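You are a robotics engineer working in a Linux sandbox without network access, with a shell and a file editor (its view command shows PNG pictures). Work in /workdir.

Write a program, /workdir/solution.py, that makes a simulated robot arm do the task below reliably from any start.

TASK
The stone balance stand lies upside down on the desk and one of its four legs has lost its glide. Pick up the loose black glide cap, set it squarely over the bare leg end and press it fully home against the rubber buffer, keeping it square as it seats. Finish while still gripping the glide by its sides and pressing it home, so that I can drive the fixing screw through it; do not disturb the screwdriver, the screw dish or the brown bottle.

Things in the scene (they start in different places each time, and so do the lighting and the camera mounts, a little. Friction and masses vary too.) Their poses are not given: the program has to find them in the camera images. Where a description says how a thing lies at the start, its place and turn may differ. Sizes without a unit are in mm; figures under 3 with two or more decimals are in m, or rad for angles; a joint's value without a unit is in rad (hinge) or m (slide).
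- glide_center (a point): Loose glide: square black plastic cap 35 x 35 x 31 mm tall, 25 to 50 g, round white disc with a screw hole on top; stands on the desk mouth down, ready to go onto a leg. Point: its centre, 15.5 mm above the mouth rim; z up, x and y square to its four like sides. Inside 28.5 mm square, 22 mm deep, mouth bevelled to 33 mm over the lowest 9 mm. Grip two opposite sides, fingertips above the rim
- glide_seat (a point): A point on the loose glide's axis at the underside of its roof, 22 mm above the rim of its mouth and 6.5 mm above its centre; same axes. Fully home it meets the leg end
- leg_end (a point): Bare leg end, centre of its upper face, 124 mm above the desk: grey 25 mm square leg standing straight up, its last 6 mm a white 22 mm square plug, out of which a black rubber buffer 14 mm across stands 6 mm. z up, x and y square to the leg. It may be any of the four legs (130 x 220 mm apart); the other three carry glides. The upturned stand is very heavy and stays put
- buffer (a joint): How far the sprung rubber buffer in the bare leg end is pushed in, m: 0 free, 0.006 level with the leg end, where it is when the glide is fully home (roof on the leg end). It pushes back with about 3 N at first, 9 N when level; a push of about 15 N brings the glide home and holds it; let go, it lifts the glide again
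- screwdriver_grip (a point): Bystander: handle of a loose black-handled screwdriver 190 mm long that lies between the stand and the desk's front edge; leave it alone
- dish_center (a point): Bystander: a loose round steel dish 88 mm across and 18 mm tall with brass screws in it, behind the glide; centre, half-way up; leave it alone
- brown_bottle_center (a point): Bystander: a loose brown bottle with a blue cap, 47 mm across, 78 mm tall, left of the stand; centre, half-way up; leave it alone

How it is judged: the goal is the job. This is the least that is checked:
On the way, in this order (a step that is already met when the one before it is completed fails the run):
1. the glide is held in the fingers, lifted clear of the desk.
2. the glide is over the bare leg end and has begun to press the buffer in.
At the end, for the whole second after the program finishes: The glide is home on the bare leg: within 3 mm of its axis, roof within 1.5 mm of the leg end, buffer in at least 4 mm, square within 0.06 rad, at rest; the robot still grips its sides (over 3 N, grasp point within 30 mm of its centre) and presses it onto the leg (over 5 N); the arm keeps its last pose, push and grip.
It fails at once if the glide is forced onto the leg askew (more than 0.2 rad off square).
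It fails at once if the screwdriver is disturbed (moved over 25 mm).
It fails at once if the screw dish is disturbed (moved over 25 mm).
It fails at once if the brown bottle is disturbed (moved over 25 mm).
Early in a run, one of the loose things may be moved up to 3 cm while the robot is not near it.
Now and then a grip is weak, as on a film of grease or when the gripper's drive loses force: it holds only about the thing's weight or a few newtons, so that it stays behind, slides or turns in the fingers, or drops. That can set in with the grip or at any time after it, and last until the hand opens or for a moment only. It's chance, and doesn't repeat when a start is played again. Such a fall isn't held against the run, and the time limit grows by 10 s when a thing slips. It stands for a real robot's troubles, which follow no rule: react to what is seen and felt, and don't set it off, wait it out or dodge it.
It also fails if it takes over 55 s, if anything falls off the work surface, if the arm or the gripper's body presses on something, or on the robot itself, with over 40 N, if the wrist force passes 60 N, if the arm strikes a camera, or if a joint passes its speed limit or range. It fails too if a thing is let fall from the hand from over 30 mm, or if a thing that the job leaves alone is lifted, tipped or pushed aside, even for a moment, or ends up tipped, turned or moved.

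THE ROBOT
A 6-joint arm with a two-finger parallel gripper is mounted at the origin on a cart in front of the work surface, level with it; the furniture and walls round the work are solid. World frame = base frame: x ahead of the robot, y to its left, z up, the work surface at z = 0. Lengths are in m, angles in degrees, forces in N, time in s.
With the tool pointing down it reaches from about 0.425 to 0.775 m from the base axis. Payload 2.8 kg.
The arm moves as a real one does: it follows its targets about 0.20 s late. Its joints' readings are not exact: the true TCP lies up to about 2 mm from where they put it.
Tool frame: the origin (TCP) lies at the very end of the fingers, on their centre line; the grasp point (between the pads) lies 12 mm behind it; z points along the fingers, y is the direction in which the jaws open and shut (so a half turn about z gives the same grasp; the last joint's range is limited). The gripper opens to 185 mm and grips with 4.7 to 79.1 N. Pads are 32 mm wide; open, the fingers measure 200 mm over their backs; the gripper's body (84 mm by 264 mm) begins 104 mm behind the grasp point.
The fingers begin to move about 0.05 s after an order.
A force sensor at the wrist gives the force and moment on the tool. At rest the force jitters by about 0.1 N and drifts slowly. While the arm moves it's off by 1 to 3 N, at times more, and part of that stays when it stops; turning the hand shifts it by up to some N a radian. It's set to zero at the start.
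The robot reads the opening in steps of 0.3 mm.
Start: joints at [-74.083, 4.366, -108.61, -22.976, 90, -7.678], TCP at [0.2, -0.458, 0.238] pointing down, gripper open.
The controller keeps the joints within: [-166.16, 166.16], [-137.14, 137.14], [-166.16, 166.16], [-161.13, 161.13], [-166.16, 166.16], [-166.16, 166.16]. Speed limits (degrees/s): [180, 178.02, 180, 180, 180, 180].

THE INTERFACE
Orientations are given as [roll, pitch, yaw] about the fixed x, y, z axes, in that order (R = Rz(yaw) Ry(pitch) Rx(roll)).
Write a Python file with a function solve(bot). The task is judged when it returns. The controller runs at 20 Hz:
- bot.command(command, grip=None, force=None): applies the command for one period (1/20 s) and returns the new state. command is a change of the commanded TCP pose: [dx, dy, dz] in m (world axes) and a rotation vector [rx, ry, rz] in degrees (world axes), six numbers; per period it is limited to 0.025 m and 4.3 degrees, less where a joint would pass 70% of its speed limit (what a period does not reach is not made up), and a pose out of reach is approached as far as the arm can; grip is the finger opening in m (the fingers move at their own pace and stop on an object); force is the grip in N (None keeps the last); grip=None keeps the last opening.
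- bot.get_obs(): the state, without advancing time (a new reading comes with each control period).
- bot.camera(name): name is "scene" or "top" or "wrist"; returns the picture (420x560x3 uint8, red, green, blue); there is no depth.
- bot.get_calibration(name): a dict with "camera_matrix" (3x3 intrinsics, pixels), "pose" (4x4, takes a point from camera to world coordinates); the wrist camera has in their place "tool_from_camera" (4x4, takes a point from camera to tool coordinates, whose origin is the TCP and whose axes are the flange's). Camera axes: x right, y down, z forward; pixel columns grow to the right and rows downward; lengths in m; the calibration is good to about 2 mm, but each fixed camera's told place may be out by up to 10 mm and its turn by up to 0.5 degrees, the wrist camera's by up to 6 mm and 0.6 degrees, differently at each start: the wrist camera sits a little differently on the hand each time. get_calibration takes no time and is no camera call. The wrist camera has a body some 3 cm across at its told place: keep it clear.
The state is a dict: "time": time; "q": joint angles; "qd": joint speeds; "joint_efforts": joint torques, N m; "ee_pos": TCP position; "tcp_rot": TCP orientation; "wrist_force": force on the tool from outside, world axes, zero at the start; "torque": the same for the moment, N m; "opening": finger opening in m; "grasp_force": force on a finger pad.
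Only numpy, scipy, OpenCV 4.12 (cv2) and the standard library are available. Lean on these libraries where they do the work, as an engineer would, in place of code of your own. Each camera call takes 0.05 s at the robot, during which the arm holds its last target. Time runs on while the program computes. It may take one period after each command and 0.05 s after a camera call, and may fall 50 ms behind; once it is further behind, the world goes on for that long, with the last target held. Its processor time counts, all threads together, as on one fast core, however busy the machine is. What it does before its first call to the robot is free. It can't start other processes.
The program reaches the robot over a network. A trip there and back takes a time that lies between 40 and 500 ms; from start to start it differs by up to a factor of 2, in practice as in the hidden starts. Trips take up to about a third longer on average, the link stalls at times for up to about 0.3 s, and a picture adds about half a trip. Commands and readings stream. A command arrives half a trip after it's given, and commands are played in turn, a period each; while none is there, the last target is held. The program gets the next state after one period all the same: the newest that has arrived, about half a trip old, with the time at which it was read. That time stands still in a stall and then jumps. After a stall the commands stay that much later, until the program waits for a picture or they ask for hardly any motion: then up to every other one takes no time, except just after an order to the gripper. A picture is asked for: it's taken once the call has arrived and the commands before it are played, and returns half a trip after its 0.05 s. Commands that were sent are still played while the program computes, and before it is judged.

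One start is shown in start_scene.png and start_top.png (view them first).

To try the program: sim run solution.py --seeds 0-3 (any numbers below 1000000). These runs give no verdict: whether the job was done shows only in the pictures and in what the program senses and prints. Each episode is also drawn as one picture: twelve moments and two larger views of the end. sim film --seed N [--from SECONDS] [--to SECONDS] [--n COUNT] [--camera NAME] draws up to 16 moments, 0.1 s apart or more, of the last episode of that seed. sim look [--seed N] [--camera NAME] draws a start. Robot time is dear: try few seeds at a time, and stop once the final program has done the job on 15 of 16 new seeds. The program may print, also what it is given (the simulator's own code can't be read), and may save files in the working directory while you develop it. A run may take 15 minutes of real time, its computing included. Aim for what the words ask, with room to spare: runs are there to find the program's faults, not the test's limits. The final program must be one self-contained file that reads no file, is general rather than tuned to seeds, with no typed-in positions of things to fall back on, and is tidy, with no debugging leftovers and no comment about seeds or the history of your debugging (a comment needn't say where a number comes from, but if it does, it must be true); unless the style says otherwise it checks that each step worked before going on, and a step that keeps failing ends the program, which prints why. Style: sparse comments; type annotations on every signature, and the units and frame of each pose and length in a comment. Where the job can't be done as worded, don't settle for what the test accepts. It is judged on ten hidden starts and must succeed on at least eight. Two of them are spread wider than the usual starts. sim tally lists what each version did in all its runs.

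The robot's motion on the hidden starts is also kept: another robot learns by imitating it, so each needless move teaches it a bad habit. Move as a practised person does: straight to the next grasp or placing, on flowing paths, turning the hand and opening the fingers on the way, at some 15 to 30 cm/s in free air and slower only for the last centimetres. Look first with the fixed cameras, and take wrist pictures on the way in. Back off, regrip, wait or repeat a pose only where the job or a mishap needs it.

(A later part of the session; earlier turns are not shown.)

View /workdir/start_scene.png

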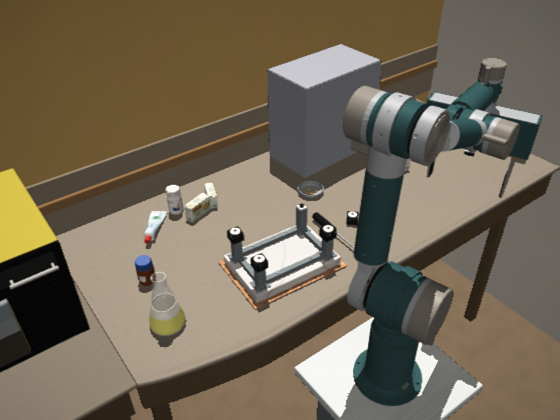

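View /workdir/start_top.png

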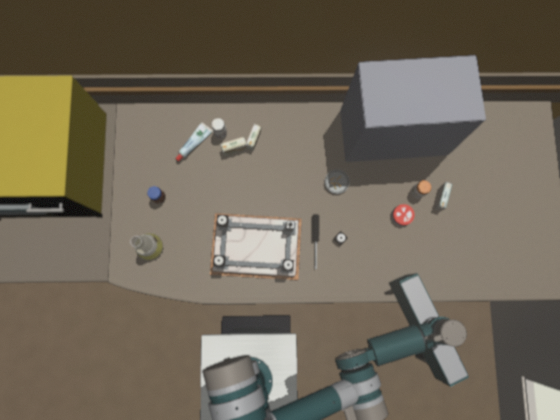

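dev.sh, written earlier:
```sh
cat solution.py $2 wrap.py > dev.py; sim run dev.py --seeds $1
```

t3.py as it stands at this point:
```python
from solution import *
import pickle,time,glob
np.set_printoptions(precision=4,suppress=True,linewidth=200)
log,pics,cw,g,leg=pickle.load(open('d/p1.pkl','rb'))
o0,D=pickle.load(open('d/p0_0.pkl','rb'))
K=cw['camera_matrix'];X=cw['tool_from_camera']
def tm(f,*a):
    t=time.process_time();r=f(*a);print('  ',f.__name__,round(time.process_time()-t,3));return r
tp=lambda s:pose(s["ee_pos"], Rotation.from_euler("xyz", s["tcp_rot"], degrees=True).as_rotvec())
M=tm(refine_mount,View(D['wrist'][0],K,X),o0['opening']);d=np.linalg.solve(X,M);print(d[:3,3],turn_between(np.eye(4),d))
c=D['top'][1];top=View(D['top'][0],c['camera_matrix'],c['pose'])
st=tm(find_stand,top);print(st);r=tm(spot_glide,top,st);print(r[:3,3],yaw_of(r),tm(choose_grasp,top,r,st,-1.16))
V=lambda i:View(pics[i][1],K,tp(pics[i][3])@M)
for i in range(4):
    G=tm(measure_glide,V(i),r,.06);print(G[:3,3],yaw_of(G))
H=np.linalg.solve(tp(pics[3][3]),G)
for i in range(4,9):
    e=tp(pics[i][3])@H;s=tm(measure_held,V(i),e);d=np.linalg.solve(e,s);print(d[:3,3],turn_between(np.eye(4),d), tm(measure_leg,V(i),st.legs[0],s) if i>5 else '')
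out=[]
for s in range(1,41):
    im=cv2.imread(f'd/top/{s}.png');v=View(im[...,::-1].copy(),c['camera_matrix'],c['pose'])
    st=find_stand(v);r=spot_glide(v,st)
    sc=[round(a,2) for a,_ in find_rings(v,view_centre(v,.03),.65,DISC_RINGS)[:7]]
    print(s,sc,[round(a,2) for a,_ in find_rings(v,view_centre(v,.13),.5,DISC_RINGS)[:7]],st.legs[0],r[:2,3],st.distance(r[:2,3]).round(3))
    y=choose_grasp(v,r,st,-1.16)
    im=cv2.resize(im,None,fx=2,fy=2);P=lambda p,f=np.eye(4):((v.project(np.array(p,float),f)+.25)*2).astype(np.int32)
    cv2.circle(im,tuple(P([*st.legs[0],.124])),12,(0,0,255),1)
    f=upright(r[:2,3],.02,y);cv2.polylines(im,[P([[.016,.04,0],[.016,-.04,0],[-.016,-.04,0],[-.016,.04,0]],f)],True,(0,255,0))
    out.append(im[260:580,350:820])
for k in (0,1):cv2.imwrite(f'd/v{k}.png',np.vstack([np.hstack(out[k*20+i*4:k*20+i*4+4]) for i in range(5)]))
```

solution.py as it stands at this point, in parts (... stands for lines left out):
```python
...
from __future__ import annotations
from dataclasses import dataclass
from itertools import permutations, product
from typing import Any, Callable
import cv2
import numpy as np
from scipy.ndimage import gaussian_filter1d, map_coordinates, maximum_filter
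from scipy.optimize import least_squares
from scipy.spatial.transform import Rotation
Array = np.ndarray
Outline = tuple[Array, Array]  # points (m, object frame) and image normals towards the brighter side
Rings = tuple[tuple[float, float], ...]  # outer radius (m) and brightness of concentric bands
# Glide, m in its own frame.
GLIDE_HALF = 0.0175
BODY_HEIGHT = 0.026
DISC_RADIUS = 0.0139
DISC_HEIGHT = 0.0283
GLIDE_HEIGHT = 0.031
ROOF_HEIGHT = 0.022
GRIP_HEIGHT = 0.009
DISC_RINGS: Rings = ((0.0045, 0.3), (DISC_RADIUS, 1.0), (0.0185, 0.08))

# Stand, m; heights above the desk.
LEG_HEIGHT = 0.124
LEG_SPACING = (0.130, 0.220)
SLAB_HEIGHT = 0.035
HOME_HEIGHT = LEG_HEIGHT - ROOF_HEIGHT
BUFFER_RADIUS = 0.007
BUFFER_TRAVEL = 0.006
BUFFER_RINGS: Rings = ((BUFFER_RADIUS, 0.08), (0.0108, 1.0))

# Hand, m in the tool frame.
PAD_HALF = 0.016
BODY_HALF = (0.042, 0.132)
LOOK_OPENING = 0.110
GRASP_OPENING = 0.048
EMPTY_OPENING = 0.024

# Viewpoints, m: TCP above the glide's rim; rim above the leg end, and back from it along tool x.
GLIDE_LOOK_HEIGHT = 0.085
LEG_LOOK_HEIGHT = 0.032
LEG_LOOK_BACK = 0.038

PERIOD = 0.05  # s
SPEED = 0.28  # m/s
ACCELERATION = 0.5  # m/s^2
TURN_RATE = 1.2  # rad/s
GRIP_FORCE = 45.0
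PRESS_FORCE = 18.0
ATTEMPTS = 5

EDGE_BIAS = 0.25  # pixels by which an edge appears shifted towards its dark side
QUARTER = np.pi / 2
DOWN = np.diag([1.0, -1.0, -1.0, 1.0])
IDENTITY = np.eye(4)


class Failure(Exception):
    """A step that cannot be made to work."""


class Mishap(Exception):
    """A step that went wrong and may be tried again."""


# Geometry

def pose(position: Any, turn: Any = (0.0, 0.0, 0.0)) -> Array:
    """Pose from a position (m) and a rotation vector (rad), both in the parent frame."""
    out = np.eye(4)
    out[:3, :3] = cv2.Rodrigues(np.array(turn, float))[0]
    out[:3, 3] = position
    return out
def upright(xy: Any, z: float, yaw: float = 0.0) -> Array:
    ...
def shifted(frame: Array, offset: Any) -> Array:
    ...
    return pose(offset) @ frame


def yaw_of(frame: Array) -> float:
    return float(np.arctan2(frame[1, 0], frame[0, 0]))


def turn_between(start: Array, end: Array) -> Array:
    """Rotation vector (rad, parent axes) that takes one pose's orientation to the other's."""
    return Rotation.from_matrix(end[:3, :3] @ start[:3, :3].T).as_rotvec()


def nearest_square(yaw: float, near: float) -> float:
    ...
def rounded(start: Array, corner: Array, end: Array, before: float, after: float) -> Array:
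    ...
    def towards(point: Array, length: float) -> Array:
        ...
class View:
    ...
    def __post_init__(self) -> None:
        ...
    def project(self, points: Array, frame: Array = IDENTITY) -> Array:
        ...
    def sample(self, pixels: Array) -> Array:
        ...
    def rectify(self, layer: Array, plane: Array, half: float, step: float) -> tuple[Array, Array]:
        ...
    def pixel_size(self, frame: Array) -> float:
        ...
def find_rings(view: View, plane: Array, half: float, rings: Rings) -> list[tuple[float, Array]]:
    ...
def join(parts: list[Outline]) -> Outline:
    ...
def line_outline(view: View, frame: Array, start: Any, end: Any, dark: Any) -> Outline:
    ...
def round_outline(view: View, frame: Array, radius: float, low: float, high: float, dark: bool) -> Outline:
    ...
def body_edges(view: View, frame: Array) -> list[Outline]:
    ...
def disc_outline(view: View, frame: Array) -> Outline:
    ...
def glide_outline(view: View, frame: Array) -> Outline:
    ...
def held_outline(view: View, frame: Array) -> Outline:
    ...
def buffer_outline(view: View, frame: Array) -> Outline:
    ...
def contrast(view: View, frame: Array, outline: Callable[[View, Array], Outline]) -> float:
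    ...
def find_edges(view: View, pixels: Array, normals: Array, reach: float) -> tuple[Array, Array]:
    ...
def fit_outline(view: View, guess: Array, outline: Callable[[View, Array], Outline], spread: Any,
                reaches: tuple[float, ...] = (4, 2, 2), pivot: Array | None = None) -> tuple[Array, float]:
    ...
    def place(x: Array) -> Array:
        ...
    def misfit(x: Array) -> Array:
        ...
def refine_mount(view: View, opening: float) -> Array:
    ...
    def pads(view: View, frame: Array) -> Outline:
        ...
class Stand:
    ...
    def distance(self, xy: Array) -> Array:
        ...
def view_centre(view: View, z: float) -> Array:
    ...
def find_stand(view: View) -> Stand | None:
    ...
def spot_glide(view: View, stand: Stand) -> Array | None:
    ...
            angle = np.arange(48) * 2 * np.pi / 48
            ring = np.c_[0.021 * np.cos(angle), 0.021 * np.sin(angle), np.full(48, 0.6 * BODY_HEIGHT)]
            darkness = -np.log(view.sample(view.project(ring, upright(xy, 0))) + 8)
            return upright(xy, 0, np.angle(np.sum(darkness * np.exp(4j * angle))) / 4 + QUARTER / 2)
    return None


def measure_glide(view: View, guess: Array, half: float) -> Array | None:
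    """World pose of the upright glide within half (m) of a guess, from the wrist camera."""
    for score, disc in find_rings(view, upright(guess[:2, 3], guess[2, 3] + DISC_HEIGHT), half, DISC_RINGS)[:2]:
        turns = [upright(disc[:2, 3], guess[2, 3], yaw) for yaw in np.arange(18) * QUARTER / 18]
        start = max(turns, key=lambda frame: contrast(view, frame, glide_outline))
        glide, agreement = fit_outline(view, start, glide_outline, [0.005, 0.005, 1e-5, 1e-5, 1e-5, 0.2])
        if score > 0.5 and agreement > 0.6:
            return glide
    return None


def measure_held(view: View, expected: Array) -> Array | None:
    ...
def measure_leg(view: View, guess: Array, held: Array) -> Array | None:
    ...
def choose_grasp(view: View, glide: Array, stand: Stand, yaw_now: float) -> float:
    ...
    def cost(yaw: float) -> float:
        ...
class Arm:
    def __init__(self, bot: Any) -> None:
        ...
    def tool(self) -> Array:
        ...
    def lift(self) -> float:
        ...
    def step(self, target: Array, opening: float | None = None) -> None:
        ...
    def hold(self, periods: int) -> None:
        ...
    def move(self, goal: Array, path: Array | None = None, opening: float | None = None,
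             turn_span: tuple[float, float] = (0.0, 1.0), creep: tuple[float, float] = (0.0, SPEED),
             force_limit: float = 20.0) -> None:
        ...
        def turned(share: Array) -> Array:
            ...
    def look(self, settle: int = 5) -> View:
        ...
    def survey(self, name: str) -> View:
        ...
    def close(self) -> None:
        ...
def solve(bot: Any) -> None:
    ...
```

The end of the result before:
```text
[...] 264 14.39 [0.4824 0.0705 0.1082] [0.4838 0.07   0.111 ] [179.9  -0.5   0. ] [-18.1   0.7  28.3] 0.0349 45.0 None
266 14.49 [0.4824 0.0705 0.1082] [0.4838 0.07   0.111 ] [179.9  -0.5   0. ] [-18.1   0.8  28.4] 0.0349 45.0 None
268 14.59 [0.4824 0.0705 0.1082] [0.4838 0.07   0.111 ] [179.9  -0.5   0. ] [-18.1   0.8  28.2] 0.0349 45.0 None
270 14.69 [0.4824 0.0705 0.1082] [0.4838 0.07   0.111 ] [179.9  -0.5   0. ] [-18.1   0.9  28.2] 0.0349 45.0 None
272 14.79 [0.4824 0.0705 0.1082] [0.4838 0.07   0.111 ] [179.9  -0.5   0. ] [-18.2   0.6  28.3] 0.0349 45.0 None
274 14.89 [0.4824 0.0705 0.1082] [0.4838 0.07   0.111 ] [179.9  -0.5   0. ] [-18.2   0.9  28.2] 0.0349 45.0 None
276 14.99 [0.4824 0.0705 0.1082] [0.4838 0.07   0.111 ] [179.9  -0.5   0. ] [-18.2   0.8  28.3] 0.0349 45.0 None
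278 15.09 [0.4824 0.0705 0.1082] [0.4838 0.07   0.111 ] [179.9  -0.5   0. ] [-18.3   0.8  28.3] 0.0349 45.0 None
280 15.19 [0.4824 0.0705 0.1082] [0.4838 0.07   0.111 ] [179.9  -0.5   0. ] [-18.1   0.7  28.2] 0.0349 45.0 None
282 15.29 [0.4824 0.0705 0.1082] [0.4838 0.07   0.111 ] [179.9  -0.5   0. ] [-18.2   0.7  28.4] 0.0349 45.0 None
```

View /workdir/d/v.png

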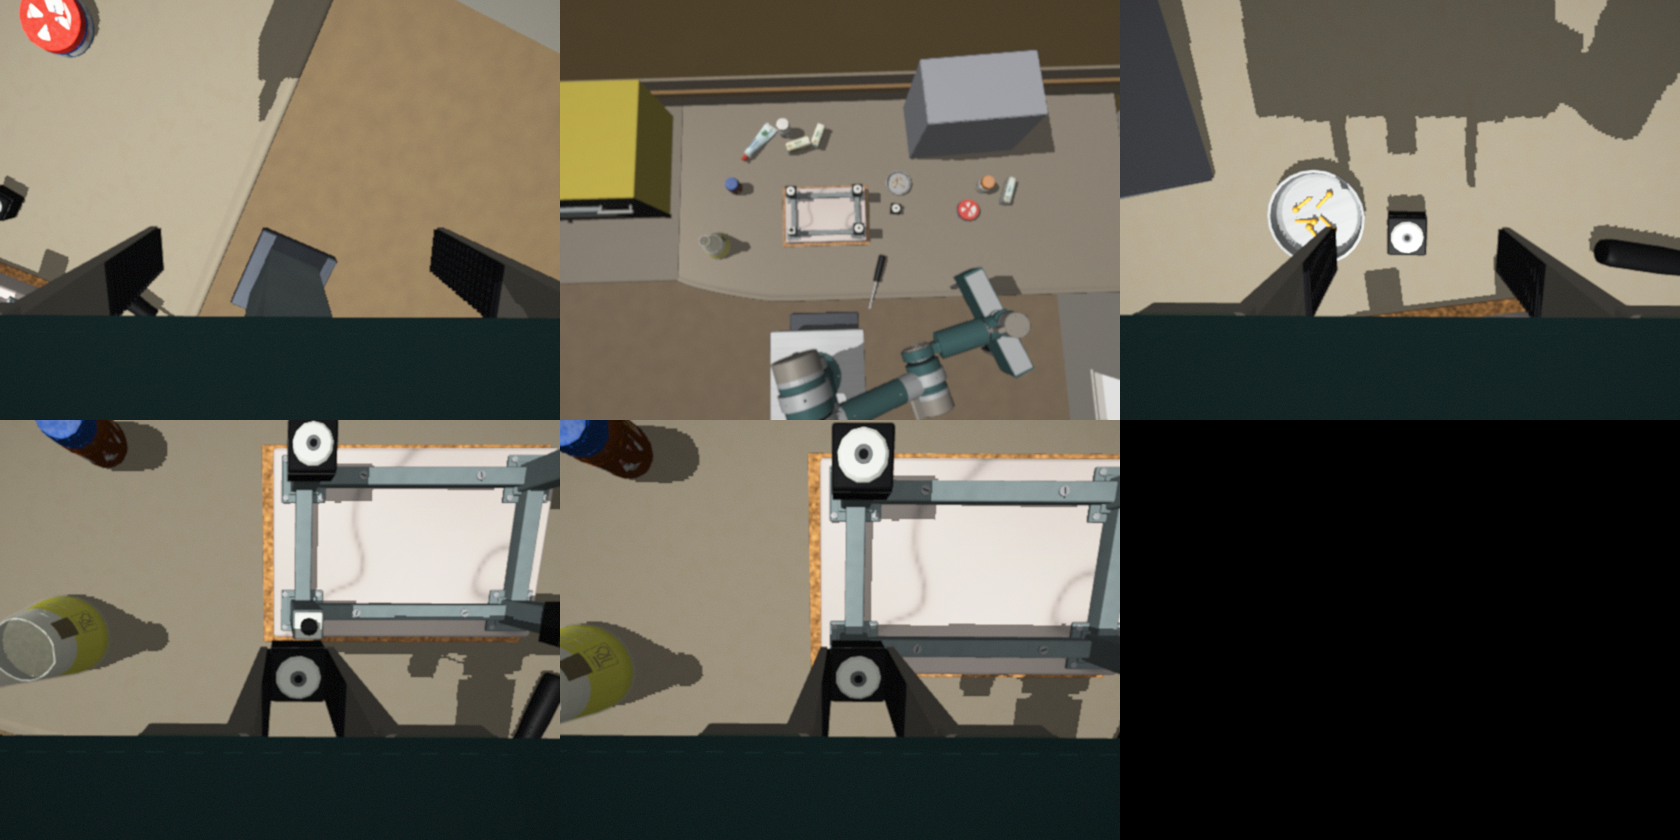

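```bash
cd /workdir; python3 - <<'E'
s=open('solution.py').read()
s=s[:s.index("def measure_glide")]+'''def measure_glide(view: View, guess: Array, half: float, stand: Stand) -> Array | None:
    """World pose of the loose glide, upright at the guess's height and within half (m) of it."""
    z = guess[2, 3]
    caps = view.project(np.c_[stand.legs[1:], np.full(3, HOME_HEIGHT + DISC_HEIGHT)])
    for score, disc in find_rings(view, upright(guess[:2, 3], z + DISC_HEIGHT), half, DISC_RINGS)[:5]:
        if score < 0.5 or np.linalg.norm(caps - view.project(disc[:3, 3]), axis=1).min() < 30:
            continue
        turns = [upright(disc[:2, 3], z, yaw) for yaw in np.arange(18) * QUARTER / 18]
        start = max(turns, key=lambda frame: contrast(view, frame, glide_outline))
        glide, agreement = fit_outline(view, start, glide_outline, [0.005, 0.005, FIXED, FIXED, FIXED, 0.2])
        if agreement > 0.6:
            return glide
    return None


def measure_held(view: View, expected: Array) -> Array | None:
    """World pose of the glide between the pads, where it may have slid or turned."""
    for _, disc in find_rings(view, expected @ pose([0, 0, DISC_HEIGHT]), 0.02, DISC_RINGS)[:1]:
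        ray = disc[:3, 3] - view.camera[:3, 3]
        starts = [shifted(disc, ray * farther) @ pose([0, 0, 0], [0, pitch, 0]) @ pose([0, 0, -DISC_HEIGHT])
                  for farther in (-0.05, 0, 0.05) for pitch in np.arange(-6, 7) * 0.08]
        start = max(starts, key=lambda frame: contrast(view, frame, held_outline))
        glide, agreement = fit_outline(view, start, held_outline, [0.01, 0.003, 0.01, FIXED, 0.2, 0.1])
        change = np.linalg.solve(expected, glide)
        if abs(change[2, 3]) < 0.0025 and tilt_of(change) < 0.035:
            # It has not slid, so its height and tilt are better known from the grasp than from the picture.
            start = expected @ upright(change[:2, 3], 0, yaw_of(change))
            glide, agreement = fit_outline(view, start, held_outline, [0.003, 0.003, FIXED, FIXED, FIXED, 0.1], (3, 2))
        if agreement > 0.65:
            return glide
    return None


def measure_leg(view: View, guess: Array, held: Array) -> Array | None:
    """World xy (m) of the bare leg near a guess, if the held glide (world pose) does not hide it."""
    plane = upright(guess, LEG_HEIGHT + BUFFER_TRAVEL / 2)
    held_pixel = view.project(np.array([0, 0, DISC_HEIGHT]), held)
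    for score, spot in find_rings(view, plane, 0.035, BUFFER_RINGS)[:4]:
        if score < 0.5 or np.linalg.norm(view.project(spot[:3, 3]) - held_pixel) * view.pixel_size(held) < 0.025:
            continue
        leg, agreement = fit_outline(view, upright(spot[:2, 3], LEG_HEIGHT), buffer_outline,
                                     [0.005, 0.005] + [FIXED] * 4, (2, 2))
        if agreement > 0.75:
            return leg[:2, 3]
    return None


def find_clutter(view: View, plane: Array, half: float, step: float) -> tuple[Array, Array]:
    """Mask of what differs from the prevailing surface other than by shade, and its places (m, plane frame)."""
    colour = np.log(cv2.GaussianBlur(view.image.astype(np.float32), (0, 0), 1.0) + 4)
    flat, places = view.rectify(colour, plane, half, step)
    change = flat - np.median(flat[np.abs(places).max(axis=2) < 0.09], axis=0)
    shade = change.mean(axis=2)
    return (np.linalg.norm(change - shade[..., None], axis=2) > 0.09) | (shade < -1.3), places


def choose_grasp(close: View, top: View, glide: Array, stand: Stand, yaw_now: float) -> float:
    """The tool yaw, square to the glide, that keeps fingers and gripper body clear with the least turning."""
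    xy, z = glide[:2, 3], glide[2, 3]
    small, near = find_clutter(close, upright(xy, z + 0.012), 0.09, 0.003)
    clutter, far = find_clutter(top, upright(xy, 0), 0.3, 0.006)
    bulky = cv2.morphologyEx(clutter.astype(np.uint8), cv2.MORPH_OPEN, np.ones((17, 17), np.uint8)) > 0
    bulky &= (far @ xy > 0) & (stand.distance(far + xy) > 0.08)

    def cost(yaw: float) -> float:
        axes = upright((0, 0), 0, yaw)[:2, :2]
        across, along = np.moveaxis(np.abs(near @ axes), 2, 0)
        fingers = small[(across < PAD_HALF + 0.008) & (along > 0.027) & (along < 0.048)].mean()
        gap = min(body_gap(far[bulky], yaw), body_gap(stand.legs - xy, yaw) - 0.02 if z < 0.02 else np.inf)
        turning = abs(yaw - yaw_now) + abs(yaw - nearest_square(stand.yaw, 0.0))
        return 10 * fingers + 400 * max(0.0, 0.025 - gap) + turning

    middle = nearest_square(yaw_of(glide), 0.0)
    return min((middle - QUARTER, middle, middle + QUARTER), key=cost)


def body_gap(points: Array, yaw: float) -> float:
    """Least level distance (m) from the gripper's body to points given relative to the TCP in world axes."""
    gaps = np.abs(points @ upright((0, 0), 0, yaw)[:2, :2]) - BODY_HALF
    return float(np.min(np.linalg.norm(np.maximum(gaps, 0), axis=1) + np.minimum(gaps.max(axis=1), 0), initial=np.inf))


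# Motion

class Arm:
    def __init__(self, bot: Any) -> None:
        self.bot = bot
        self.state = bot.get_obs()
        self.target = self.tool  # commanded TCP pose (m, world)
        self.carrying = False
        self.trips: list[float] = []
        calibration = bot.get_calibration("wrist")
        self.matrix = calibration["camera_matrix"]
        self.mount = refine_mount(View(self.picture("wrist"), self.matrix, calibration["tool_from_camera"]),
                                  self.state["opening"])

    @property
    def tool(self) -> Array:
        """Measured TCP pose (m, world)."""
        turn = Rotation.from_euler("xyz", self.state["tcp_rot"], degrees=True)
        return pose(self.state["ee_pos"], turn.as_rotvec())

    @property
    def push(self) -> float:
        """Force with which the hand presses down."""
        return float(self.state["wrist_force"][2])

    @property
    def weak(self) -> bool:
        return bool(self.state["grasp_force"] < 0.4 * GRIP_FORCE)

    @property
    def delay(self) -> int:
        """Periods from a command until its effect is read."""
        return int((np.median(self.trips) + 0.3) / PERIOD)

    def step(self, target: Array, opening: float | None = None) -> None:
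        """One period towards a TCP pose (m, world), with an optional new opening (m)."""
        change = np.r_[target[:3, 3] - self.target[:3, 3], np.degrees(turn_between(self.target, target))]
        self.state = self.bot.command(change, grip=opening, force=None if opening is None else GRIP_FORCE)
        self.target = target
        self.carrying &= opening is None
        if self.carrying and self.state["opening"] < EMPTY_OPENING:
            self.carrying = False
            raise Dropped("the glide slipped out of the fingers")

    def hold(self, periods: int) -> None:
        for _ in range(periods):
            self.step(self.target)

    def move(self, goal: Array, path: Array | None = None, opening: float | None = None,
             turn_span: tuple[float, float] = (0.0, 1.0), creep: tuple[float, float] = (0.0, SPEED),
             watch: Callable[[], None] | None = None) -> None:
        """Follow a path (m, world) to a TCP pose, turning over a share of the path's length.

        creep is a final length (m) and the speed (m/s) at which it is covered; watch runs each period.
        """
        start = self.target
        path = np.array([start[:3, 3], goal[:3, 3]]) if path is None else path
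        turn = turn_between(start, goal)
        lengths = np.r_[0, np.cumsum(np.linalg.norm(np.diff(path, axis=0), axis=1) + 1e-9)]

        def turned(share: Array) -> Array:
            u = np.clip((share - turn_span[0]) / (turn_span[1] - turn_span[0]), 0, 1)
            return u * u * (3 - 2 * u)

        share = np.linspace(0, 1, 401)
        done = (share[1:] + share[:-1]) / 2 * lengths[-1]
        left = lengths[-1] - done
        approach = creep[1] ** 2 + 2 * ACCELERATION * np.maximum(left - creep[0], 0)
        speed = np.minimum(SPEED, np.sqrt(np.minimum(2 * ACCELERATION * np.minimum(done, left), approach)))
        spans = np.maximum(lengths[-1] / 400 / speed, np.diff(turned(share)) * np.linalg.norm(turn) / TURN_RATE)
        times = np.r_[0, np.cumsum(spans)]
        ticks = np.arange(-1, np.ceil(times[-1] / PERIOD) + 3) * PERIOD
        for s in gaussian_filter1d(np.interp(ticks, times, share), 1.0, mode="nearest", radius=2)[1:]:
            target = pose([0, 0, 0], turn * turned(s)) @ start
            target[:3, 3] = [np.interp(s * lengths[-1], lengths, axis) for axis in path.T]
            self.step(target, opening)
            opening = None
            if watch:
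                watch()

    def move_over(self, goal: Array, height: float, cuts: tuple[float, float], **options: Any) -> None:
        """Rise to a height (m, world), cross and come down; cuts are the level lengths (m) of the two bends."""
        start, end = self.target[:3, 3], goal[:3, 3]
        up, over = np.r_[start[:2], height], np.r_[end[:2], height]
        middle = up + (over - up) * cuts[0] / sum(cuts)
        path = np.vstack([rounded(start, up, middle, np.inf, cuts[0]), rounded(middle, over, end, cuts[1], np.inf)])
        self.move(goal, path, **options)

    def guard(self, limit: float = 15.0) -> None:
        """Give way at once if the hand meets something below it."""
        if self.push > limit:
            clear = self.tool[2, 3] + 0.004
            while self.target[2, 3] < clear - 1e-6:
                self.step(shifted(self.target, [0, 0, min(0.012, clear - self.target[2, 3])]))
            raise Mishap("the hand met something on its way down")

    def picture(self, name: str) -> Array:
        asked = self.bot.get_obs()["time"]
        image = self.bot.camera(name)
        self.state = self.bot.get_obs()
        self.trips.append((self.state["time"] - asked - PERIOD) / 1.5)
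        return image

    def look(self, settle: int = 5, loaded: bool = False) -> View:
        """Wrist picture in the world frame; unless loaded, later moves count from the pose measured here."""
        self.hold(settle)
        image = self.picture("wrist")
        if not loaded:
            self.target = self.tool
        return View(image, self.matrix, self.tool @ self.mount)

    def survey(self) -> View:
        calibration = self.bot.get_calibration("top")
        return View(self.picture("top"), calibration["camera_matrix"], calibration["pose"])

    def close(self) -> None:
        self.step(self.target, 0.0)
        for _ in range(40):
            self.hold(1)
            if self.state["opening"] < (GRASP_OPENING - 0.003 if self.state["grasp_force"] > 0.5 else EMPTY_OPENING):
                break
        if not 0.032 < self.state["opening"] < 0.041:
            raise Mishap("the fingers did not close on the glide's sides")
        self.carrying = True

    def release(self) -> None:
        self.step(self.target, GRASP_OPENING)
        for _ in range(40):
            if self.state["opening"] > GRASP_OPENING - 0.004:
                return
            self.hold(1)
        raise Failure("the fingers do not open")


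# The job

class Job:
    def __init__(self, bot: Any) -> None:
        self.arm = Arm(bot)
        self.top = self.arm.survey()
        stand = find_stand(self.top)
        if stand is None:
            raise Failure("the stand's three capped legs are not seen")
        self.stand = stand
        self.leg = stand.legs[0]  # xy (m, world)
        self.glide = spot_glide(self.top, stand)  # where it last stood (m, world)
        self.held = IDENTITY  # glide's pose in the tool frame (m)

    def run(self) -> None:
        for _ in range(ATTEMPTS):
            try:
                if self.glide is None:
                    self.search()
                self.pick()
                if not self.on_leg():
                    self.carry()
                    self.lower()
                self.seat()
                return
            except Mishap as mishap:
                print(f"Trying again: {mishap}.")
                self.recover(mishap)
        raise Failure(f"the glide is not home after {ATTEMPTS} attempts")

    def seated(self, gap: float) -> Array:
        """World pose of the glide square on the leg, a gap (m) short of home."""
        return upright(self.leg, HOME_HEIGHT + gap, nearest_square(self.stand.yaw, 0.0))

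    def hand_for(self, glide: Array) -> Array:
        """TCP pose that brings the held glide to a pose (both m, world)."""
        return glide @ np.linalg.inv(self.held)

    def on_leg(self) -> bool:
        return bool(self.glide[2, 3] > HOME_HEIGHT - 0.01)

    def pick(self) -> None:
        arm, (x, y, z) = self.arm, self.glide[:3, 3]
        yaw = choose_grasp(self.top, self.top, self.glide, self.stand, yaw_of(arm.target))
        by_stand = self.stand.distance(self.glide[:2, 3]) < 0.09
        goal = upright((x, y), max(z + GLIDE_LOOK_HEIGHT, CLEAR_HEIGHT * by_stand), yaw) @ DOWN
        distance = np.linalg.norm(goal[:2, 3] - arm.target[:2, 3])
        corner = goal[:3, 3] + [0, 0, min(0.07, distance / 3)]
        arm.move(goal, rounded(arm.target[:3, 3], corner, goal[:3, 3], 0.25, 0.07), LOOK_OPENING, (0, 0.85))
        view = arm.look()
        glide = measure_glide(view, self.glide, 0.06, self.stand)
        if glide is None:
            self.glide = None
            raise Mishap("the glide is not seen below the hand")
        self.grasp(upright(glide[:2, 3], z, choose_grasp(view, self.top, glide, self.stand, yaw)))

    def grasp(self, glide: Array) -> None:
        """Come down round the upright glide (m, world; its y is the jaw direction) and close."""
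        arm, self.glide = self.arm, glide
        tight = glide[2, 3] < 0.02 and body_gap(self.stand.legs - glide[:2, 3], yaw_of(glide)) < 0.035
        goal = shifted(glide, [0, 0, HIGH_GRIP_HEIGHT if tight else GRIP_HEIGHT]) @ DOWN
        corner = np.r_[goal[:2, 3], arm.target[2, 3] - 0.02]
        arm.move(goal, rounded(arm.target[:3, 3], corner, goal[:3, 3], 0.05, 0.025), GRASP_OPENING,
                 (0, 0.55), (0.015, 0.06), arm.guard)
        arm.hold(3)
        self.grip()

    def grip(self) -> None:
        self.arm.close()
        self.held = np.linalg.solve(self.arm.tool, self.glide)
        self.held[1, 3] = 0.0

    def carry(self) -> None:
        """Lift the glide and bring it to just short of the leg, so that both are in the wrist picture."""
        arm = self.arm

        def watch_grip() -> None:
            if arm.weak and np.linalg.norm(arm.target[:2, 3] - self.glide[:2, 3]) < 0.06:
                raise Mishap("the grip is weak")

        viewpoint = self.seated(ROOF_HEIGHT + LEG_LOOK_HEIGHT) @ pose([-LEG_LOOK_BACK, 0, 0])
        goal, start = self.hand_for(viewpoint), arm.target[:3, 3]
        cut = float(np.clip(2 * (self.stand.distance(start[:2]) - 0.06), 0.005, 0.2))
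        arm.move(goal, rounded(start, np.r_[start[:2], goal[2, 3]], goal[:3, 3], np.inf, cut),
                 turn_span=(0.25 if cut > 0.05 else 0.6, 1), watch=watch_grip)
        for retry in range(2):
            if retry:
                arm.move(arm.target @ pose([-0.02, 0, -0.01]))
            view = arm.look(6)
            glide = measure_held(view, arm.tool @ self.held)
            leg = None if glide is None else measure_leg(view, self.leg, glide)
            if leg is not None:
                self.held, self.leg = np.linalg.solve(arm.tool, glide), leg
                return
        raise Mishap("the held glide or the bare leg is not seen clearly")

    def fit_to_press(self) -> bool:
        """Whether the grip is firm, square and low enough on the glide's sides."""
        hand = np.linalg.inv(self.held)
        return (not self.arm.weak and abs(hand[0, 3]) < 0.007 and 0.003 < hand[2, 3] < 0.016
                and tilt_of(hand @ DOWN) < 0.1)

    def lower(self) -> None:
        arm = self.arm
        goal = self.hand_for(self.seated(PRESS_START if self.fit_to_press() else BUFFER_TRAVEL))
        corner = np.r_[goal[:2, 3], arm.target[2, 3]]
        arm.move(goal, rounded(arm.target[:3, 3], corner, goal[:3, 3], 0.05, 0.018), None,
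                 (0, 0.5), (0.028, 0.04), arm.guard)
        self.glide = self.seated(BUFFER_TRAVEL)

    def seat(self) -> None:
        for _ in range(ATTEMPTS):
            if self.fit_to_press() and self.press() and self.is_home():
                return
            print("Taking a fresh grip on the leg.")
            self.regrip()
        raise Failure("the glide does not go home on the leg")

    def press(self) -> bool:
        """Push until the force is steady at its goal; false if the fingers slide or the glide stops short."""
        arm = self.arm
        home = self.hand_for(self.seated(0))
        if np.linalg.norm(arm.target[:3, 3] - home[:3, 3]) > 2 * PRESS_START:
            arm.move(self.hand_for(self.seated(PRESS_START)), creep=(0.02, 0.025))
        # The arm yields outwards under the load, so the push leans in towards the base.
        direction = np.r_[-PRESS_LEAN * self.leg / np.linalg.norm(self.leg), -1.0]
        depths, steady = [0.0] * arm.delay, 0
        for count in range(120):
            unseen = STIFFNESS * sum(depths[-arm.delay:])
            push = max(arm.push, BUFFER_FORCE) if count < arm.delay else arm.push
            depths.append(float(np.clip(0.3 * (PRESS_FORCE - push - unseen) / STIFFNESS, -0.0004, 0.0002)))
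            arm.step(shifted(arm.target, direction * depths[-1]))
            short = arm.tool[2, 3] - home[2, 3]
            if short > BUFFER_TRAVEL:
                arm.guard()
            if arm.weak or short < -0.003:
                return False
            steady = steady + 1 if abs(arm.push - PRESS_FORCE) < 2.5 and abs(unseen) < 3 else 0
            if steady >= 3:
                return bool(short < 0.003)
        return False

    def is_home(self) -> bool:
        arm = self.arm
        glide = measure_held(arm.look(0, loaded=True), arm.tool @ self.held)
        if glide is None:
            print("The seated glide is not seen clearly; going by force and depth alone.")
            glide = arm.tool @ self.held
        error = np.linalg.solve(self.seated(0), glide)
        offset, skew = np.linalg.norm(error[:2, 3]), np.linalg.norm(turn_between(IDENTITY, error))
        arm.hold(1)
        print(f"Push {arm.push:.1f} N, grip {arm.state['grasp_force']:.0f} N, {1000 * offset:.1f} mm off the axis, "
              f"{1000 * error[2, 3]:.1f} mm from home, {skew:.3f} rad off square.")
        return bool(offset < 0.003 and abs(error[2, 3]) < 0.003 and skew < 0.04
                    and arm.push > PRESS_FORCE - 4 and not arm.weak)

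    def regrip(self) -> None:
        """Let the glide rest on the buffer and grip it afresh."""
        arm = self.arm
        self.glide = self.seated(BUFFER_TRAVEL)
        if arm.push > 5:
            arm.move(shifted(arm.target, [0, 0, BUFFER_TRAVEL + 0.001]))
        arm.hold(4)
        arm.release()
        arm.move(shifted(self.glide, [0, 0, GRIP_HEIGHT]) @ DOWN)
        arm.hold(3)
        self.grip()
        glide = measure_held(arm.look(0), arm.tool @ self.held)
        if glide is None:
            raise Mishap("the glide is not seen clearly on the leg")
        self.held = np.linalg.solve(arm.tool, glide)

    def recover(self, mishap: Mishap) -> None:
        """Leave the hand empty and above the glide's surroundings, ready for another attempt."""
        arm = self.arm
        try:
            if arm.carrying:
                arm.hold(arm.delay)
                self.put_back()
        except Mishap as second:
            mishap = second
        arm.release()
        if isinstance(mishap, Dropped) and np.linalg.norm(arm.tool[:2, 3] - self.glide[:2, 3]) > 0.03:
            self.glide = None

    def put_back(self) -> None:
        arm = self.arm
        goal = self.hand_for(self.glide)
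        far = np.linalg.norm(goal[:2, 3] - arm.target[:2, 3]) > 0.07
        height = max(arm.target[2, 3], goal[2, 3], (CLEAR_HEIGHT + 0.015) * far)
        arm.move_over(goal, height, (0.005, 0.06), turn_span=(0, 0.7), creep=(0.025, 0.06), watch=arm.guard)
        arm.hold(4)

    def search(self) -> None:
        raise Failure("search")


def solve(bot: Any) -> None:
    try:
        Job(bot).run()
        print("The glide is home and held pressed.")
    except Failure as reason:
        print(f"Stopped: {reason}.")
'''
s=s.replace("GRIP_HEIGHT = 0.009\n","GRIP_HEIGHT = 0.009  # of the fingertips\nHIGH_GRIP_HEIGHT = 0.020  # lifts the gripper's body over the capped legs\n")
s=s.replace("BUFFER_TRAVEL = 0.006\n","BUFFER_TRAVEL = 0.006\nBUFFER_FORCE = 9.0\nCLEAR_HEIGHT = 0.150\n")
s=s.replace("LEG_LOOK_BACK = 0.038","LEG_LOOK_BACK = 0.044")
s=s.replace("GRIP_FORCE = 45.0\nPRESS_FORCE = 18.0\n","GRIP_FORCE = 50.0\nPRESS_FORCE = 18.0\nPRESS_START = 0.001  # m short of home, where force control takes over\nPRESS_LEAN = 0.8  # m towards the base per m down\nSTIFFNESS = 8000.0  # N/m, of the arm along the push\n")
s=s.replace("QUARTER = np.pi / 2\n","FIXED = 1e-5  # spread of a coordinate that a fit must leave alone\nQUARTER = np.pi / 2\n")
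s=s.replace('''# Geometry
''','''class Dropped(Mishap):
    """The glide has left the fingers."""


# Geometry
''')
s=s.replace('''def turn_between''','''def tilt_of(frame: Array) -> float:
    return float(np.arccos(np.clip(frame[2, 2], -1, 1)))


def turn_between''')
open('solution.py','w').write(s)
E
cat > t4.py <<'E'
from solution import *
import pickle
np.set_printoptions(precision=3,suppress=True,linewidth=200)
o0,D=pickle.load(open('d/p0_0.pkl','rb'));c=D['top'][1]
out=[]
for s in range(4,41):
    im=cv2.imread(f'd/top/{s}.png');v=View(im[...,::-1].copy(),c['camera_matrix'],c['pose'])
    st=find_stand(v);r=spot_glide(v,st)
    y=choose_grasp(v,v,r,st,-1.16)
    cl,far=find_clutter(v,upright(r[:2,3],0),.3,.006)
    bulky = cv2.morphologyEx(cl.astype(np.uint8), cv2.MORPH_OPEN, np.ones((17, 17), np.uint8)) > 0
    bulky &= (far @ r[:2,3] > 0) & (st.distance(far + r[:2,3]) > 0.08)
    print(s,round(y,2),round(body_gap(st.legs-r[:2,3],y),3),round(body_gap(far[bulky],y),3))
    im=cv2.resize(im,None,fx=1.5,fy=1.5);P=lambda p,f=np.eye(4):((v.project(np.array(p,float),f)+.25)*1.5).astype(np.int32)
    for p in P(np.c_[far[bulky]+r[:2,3],np.zeros(bulky.sum())]): im[p[1],p[0]]=(0,0,255)
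    f=upright(r[:2,3],.0,y);cv2.polylines(im,[P([[.042,.132,0],[.042,-.132,0],[-.042,-.132,0],[-.042,.132,0]],f)],True,(0,255,0))
    out.append(im[180:460,360:670])
cv2.imwrite(f'd/v.png',np.vstack([np.hstack(out[i*6:i*6+6]) for i in range(6)]))
E
python3 t4.py | paste - - - -; sh dev.sh 1,4,5,6
```

View /workdir/d/v.png

```text
4 -0.41 0.168 0.172	5 -1.68 0.082 0.071	6 -1.76 0.087 0.054	7 -1.02 0.159 0.123
8 -1.04 0.19 0.081	9 -0.48 0.131 0.13	10 -0.59 0.229 0.132	11 -1.23 0.139 inf
12 -1.05 0.152 0.025	13 -0.2 0.048 0.124	14 -0.09 0.072 0.131	15 -0.6 0.218 inf
16 -0.59 0.157 inf	17 -0.91 0.084 0.12	18 -0.92 0.185 inf	19 0.18 0.051 inf
20 0.1 0.194 0.204	21 -1.09 0.34 inf	22 -0.06 0.122 0.192	23 -0.58 0.12 0.14
24 -0.59 0.144 inf	25 0.48 0.098 inf	26 0.08 0.148 0.091	27 -0.9 0.034 0.153
28 -0.15 0.274 inf	29 -0.11 0.097 inf	30 -0.7 0.169 inf	31 -1.18 0.242 inf
32 -1.8 0.122 inf	33 0.04 0.211 inf	34 -1.92 0.11 inf	35 -0.54 0.075 inf
36 -1.1 0.104 0.159	37 0.18 0.215 inf	38 0.1 0.059 0.136	39 -1.04 0.161 0.152
40 -0.27 0.22 0.154			
seed 1: ran (15.07 s, 0.21 s of it while the program computed)
  peaks (forces smoothed over 0.04 s; joint_speed as a share of its limit): {'wrist_N': 16.74, 'joint_speed': 0.2}
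  printed:
    Push 16.7 N, grip 50 N, 0.5 mm off the axis, -0.1 mm from home, 0.017 rad off square.
    The glide is home and held pressed.
    log 0.30134 trip 0.27
seed 4: ran (14.57 s, 0.21 s of it while the program computed)
  peaks (forces smoothed over 0.04 s; joint_speed as a share of its limit): {'wrist_N': 19.59, 'joint_speed': 0.27}
  printed:
    Push 19.7 N, grip 50 N, 0.2 mm off the axis, -0.3 mm from home, 0.013 rad off square.
    The glide is home and held pressed.
    log 0.30435 trip 0.26
seed 5: ran (15.57 s, 0.21 s of it while the program computed)
  peaks (forces smoothed over 0.04 s; joint_speed as a share of its limit): {'wrist_N': 17.31, 'joint_speed': 0.29}
  printed:
    Push 16.5 N, grip 50 N, 0.4 mm off the axis, -0.0 mm from home, 0.023 rad off square.
    The glide is home and held pressed.
    log 0.28003 trip 0.24
seed 6: ran (13.94 s, 0.2 s of it while the program computed)
  peaks (forces smoothed over 0.04 s; joint_speed as a share of its limit): {'wrist_N': 16.7, 'joint_speed': 0.24}
  printed:
    Push 16.5 N, grip 50 N, 0.3 mm off the axis, 0.4 mm from home, 0.018 rad off square.
    The glide is home and held pressed.
    log 0.28604 trip 0.16
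seed 1 drawn, picture: /workdir/pics/film_10_1.png
seed 4 drawn, picture: /workdir/pics/film_10_4.png
seed 5 drawn, picture: /workdir/pics/film_10_5.png
seed 6 drawn, picture: /workdir/pics/film_10_6.png
4 run
```

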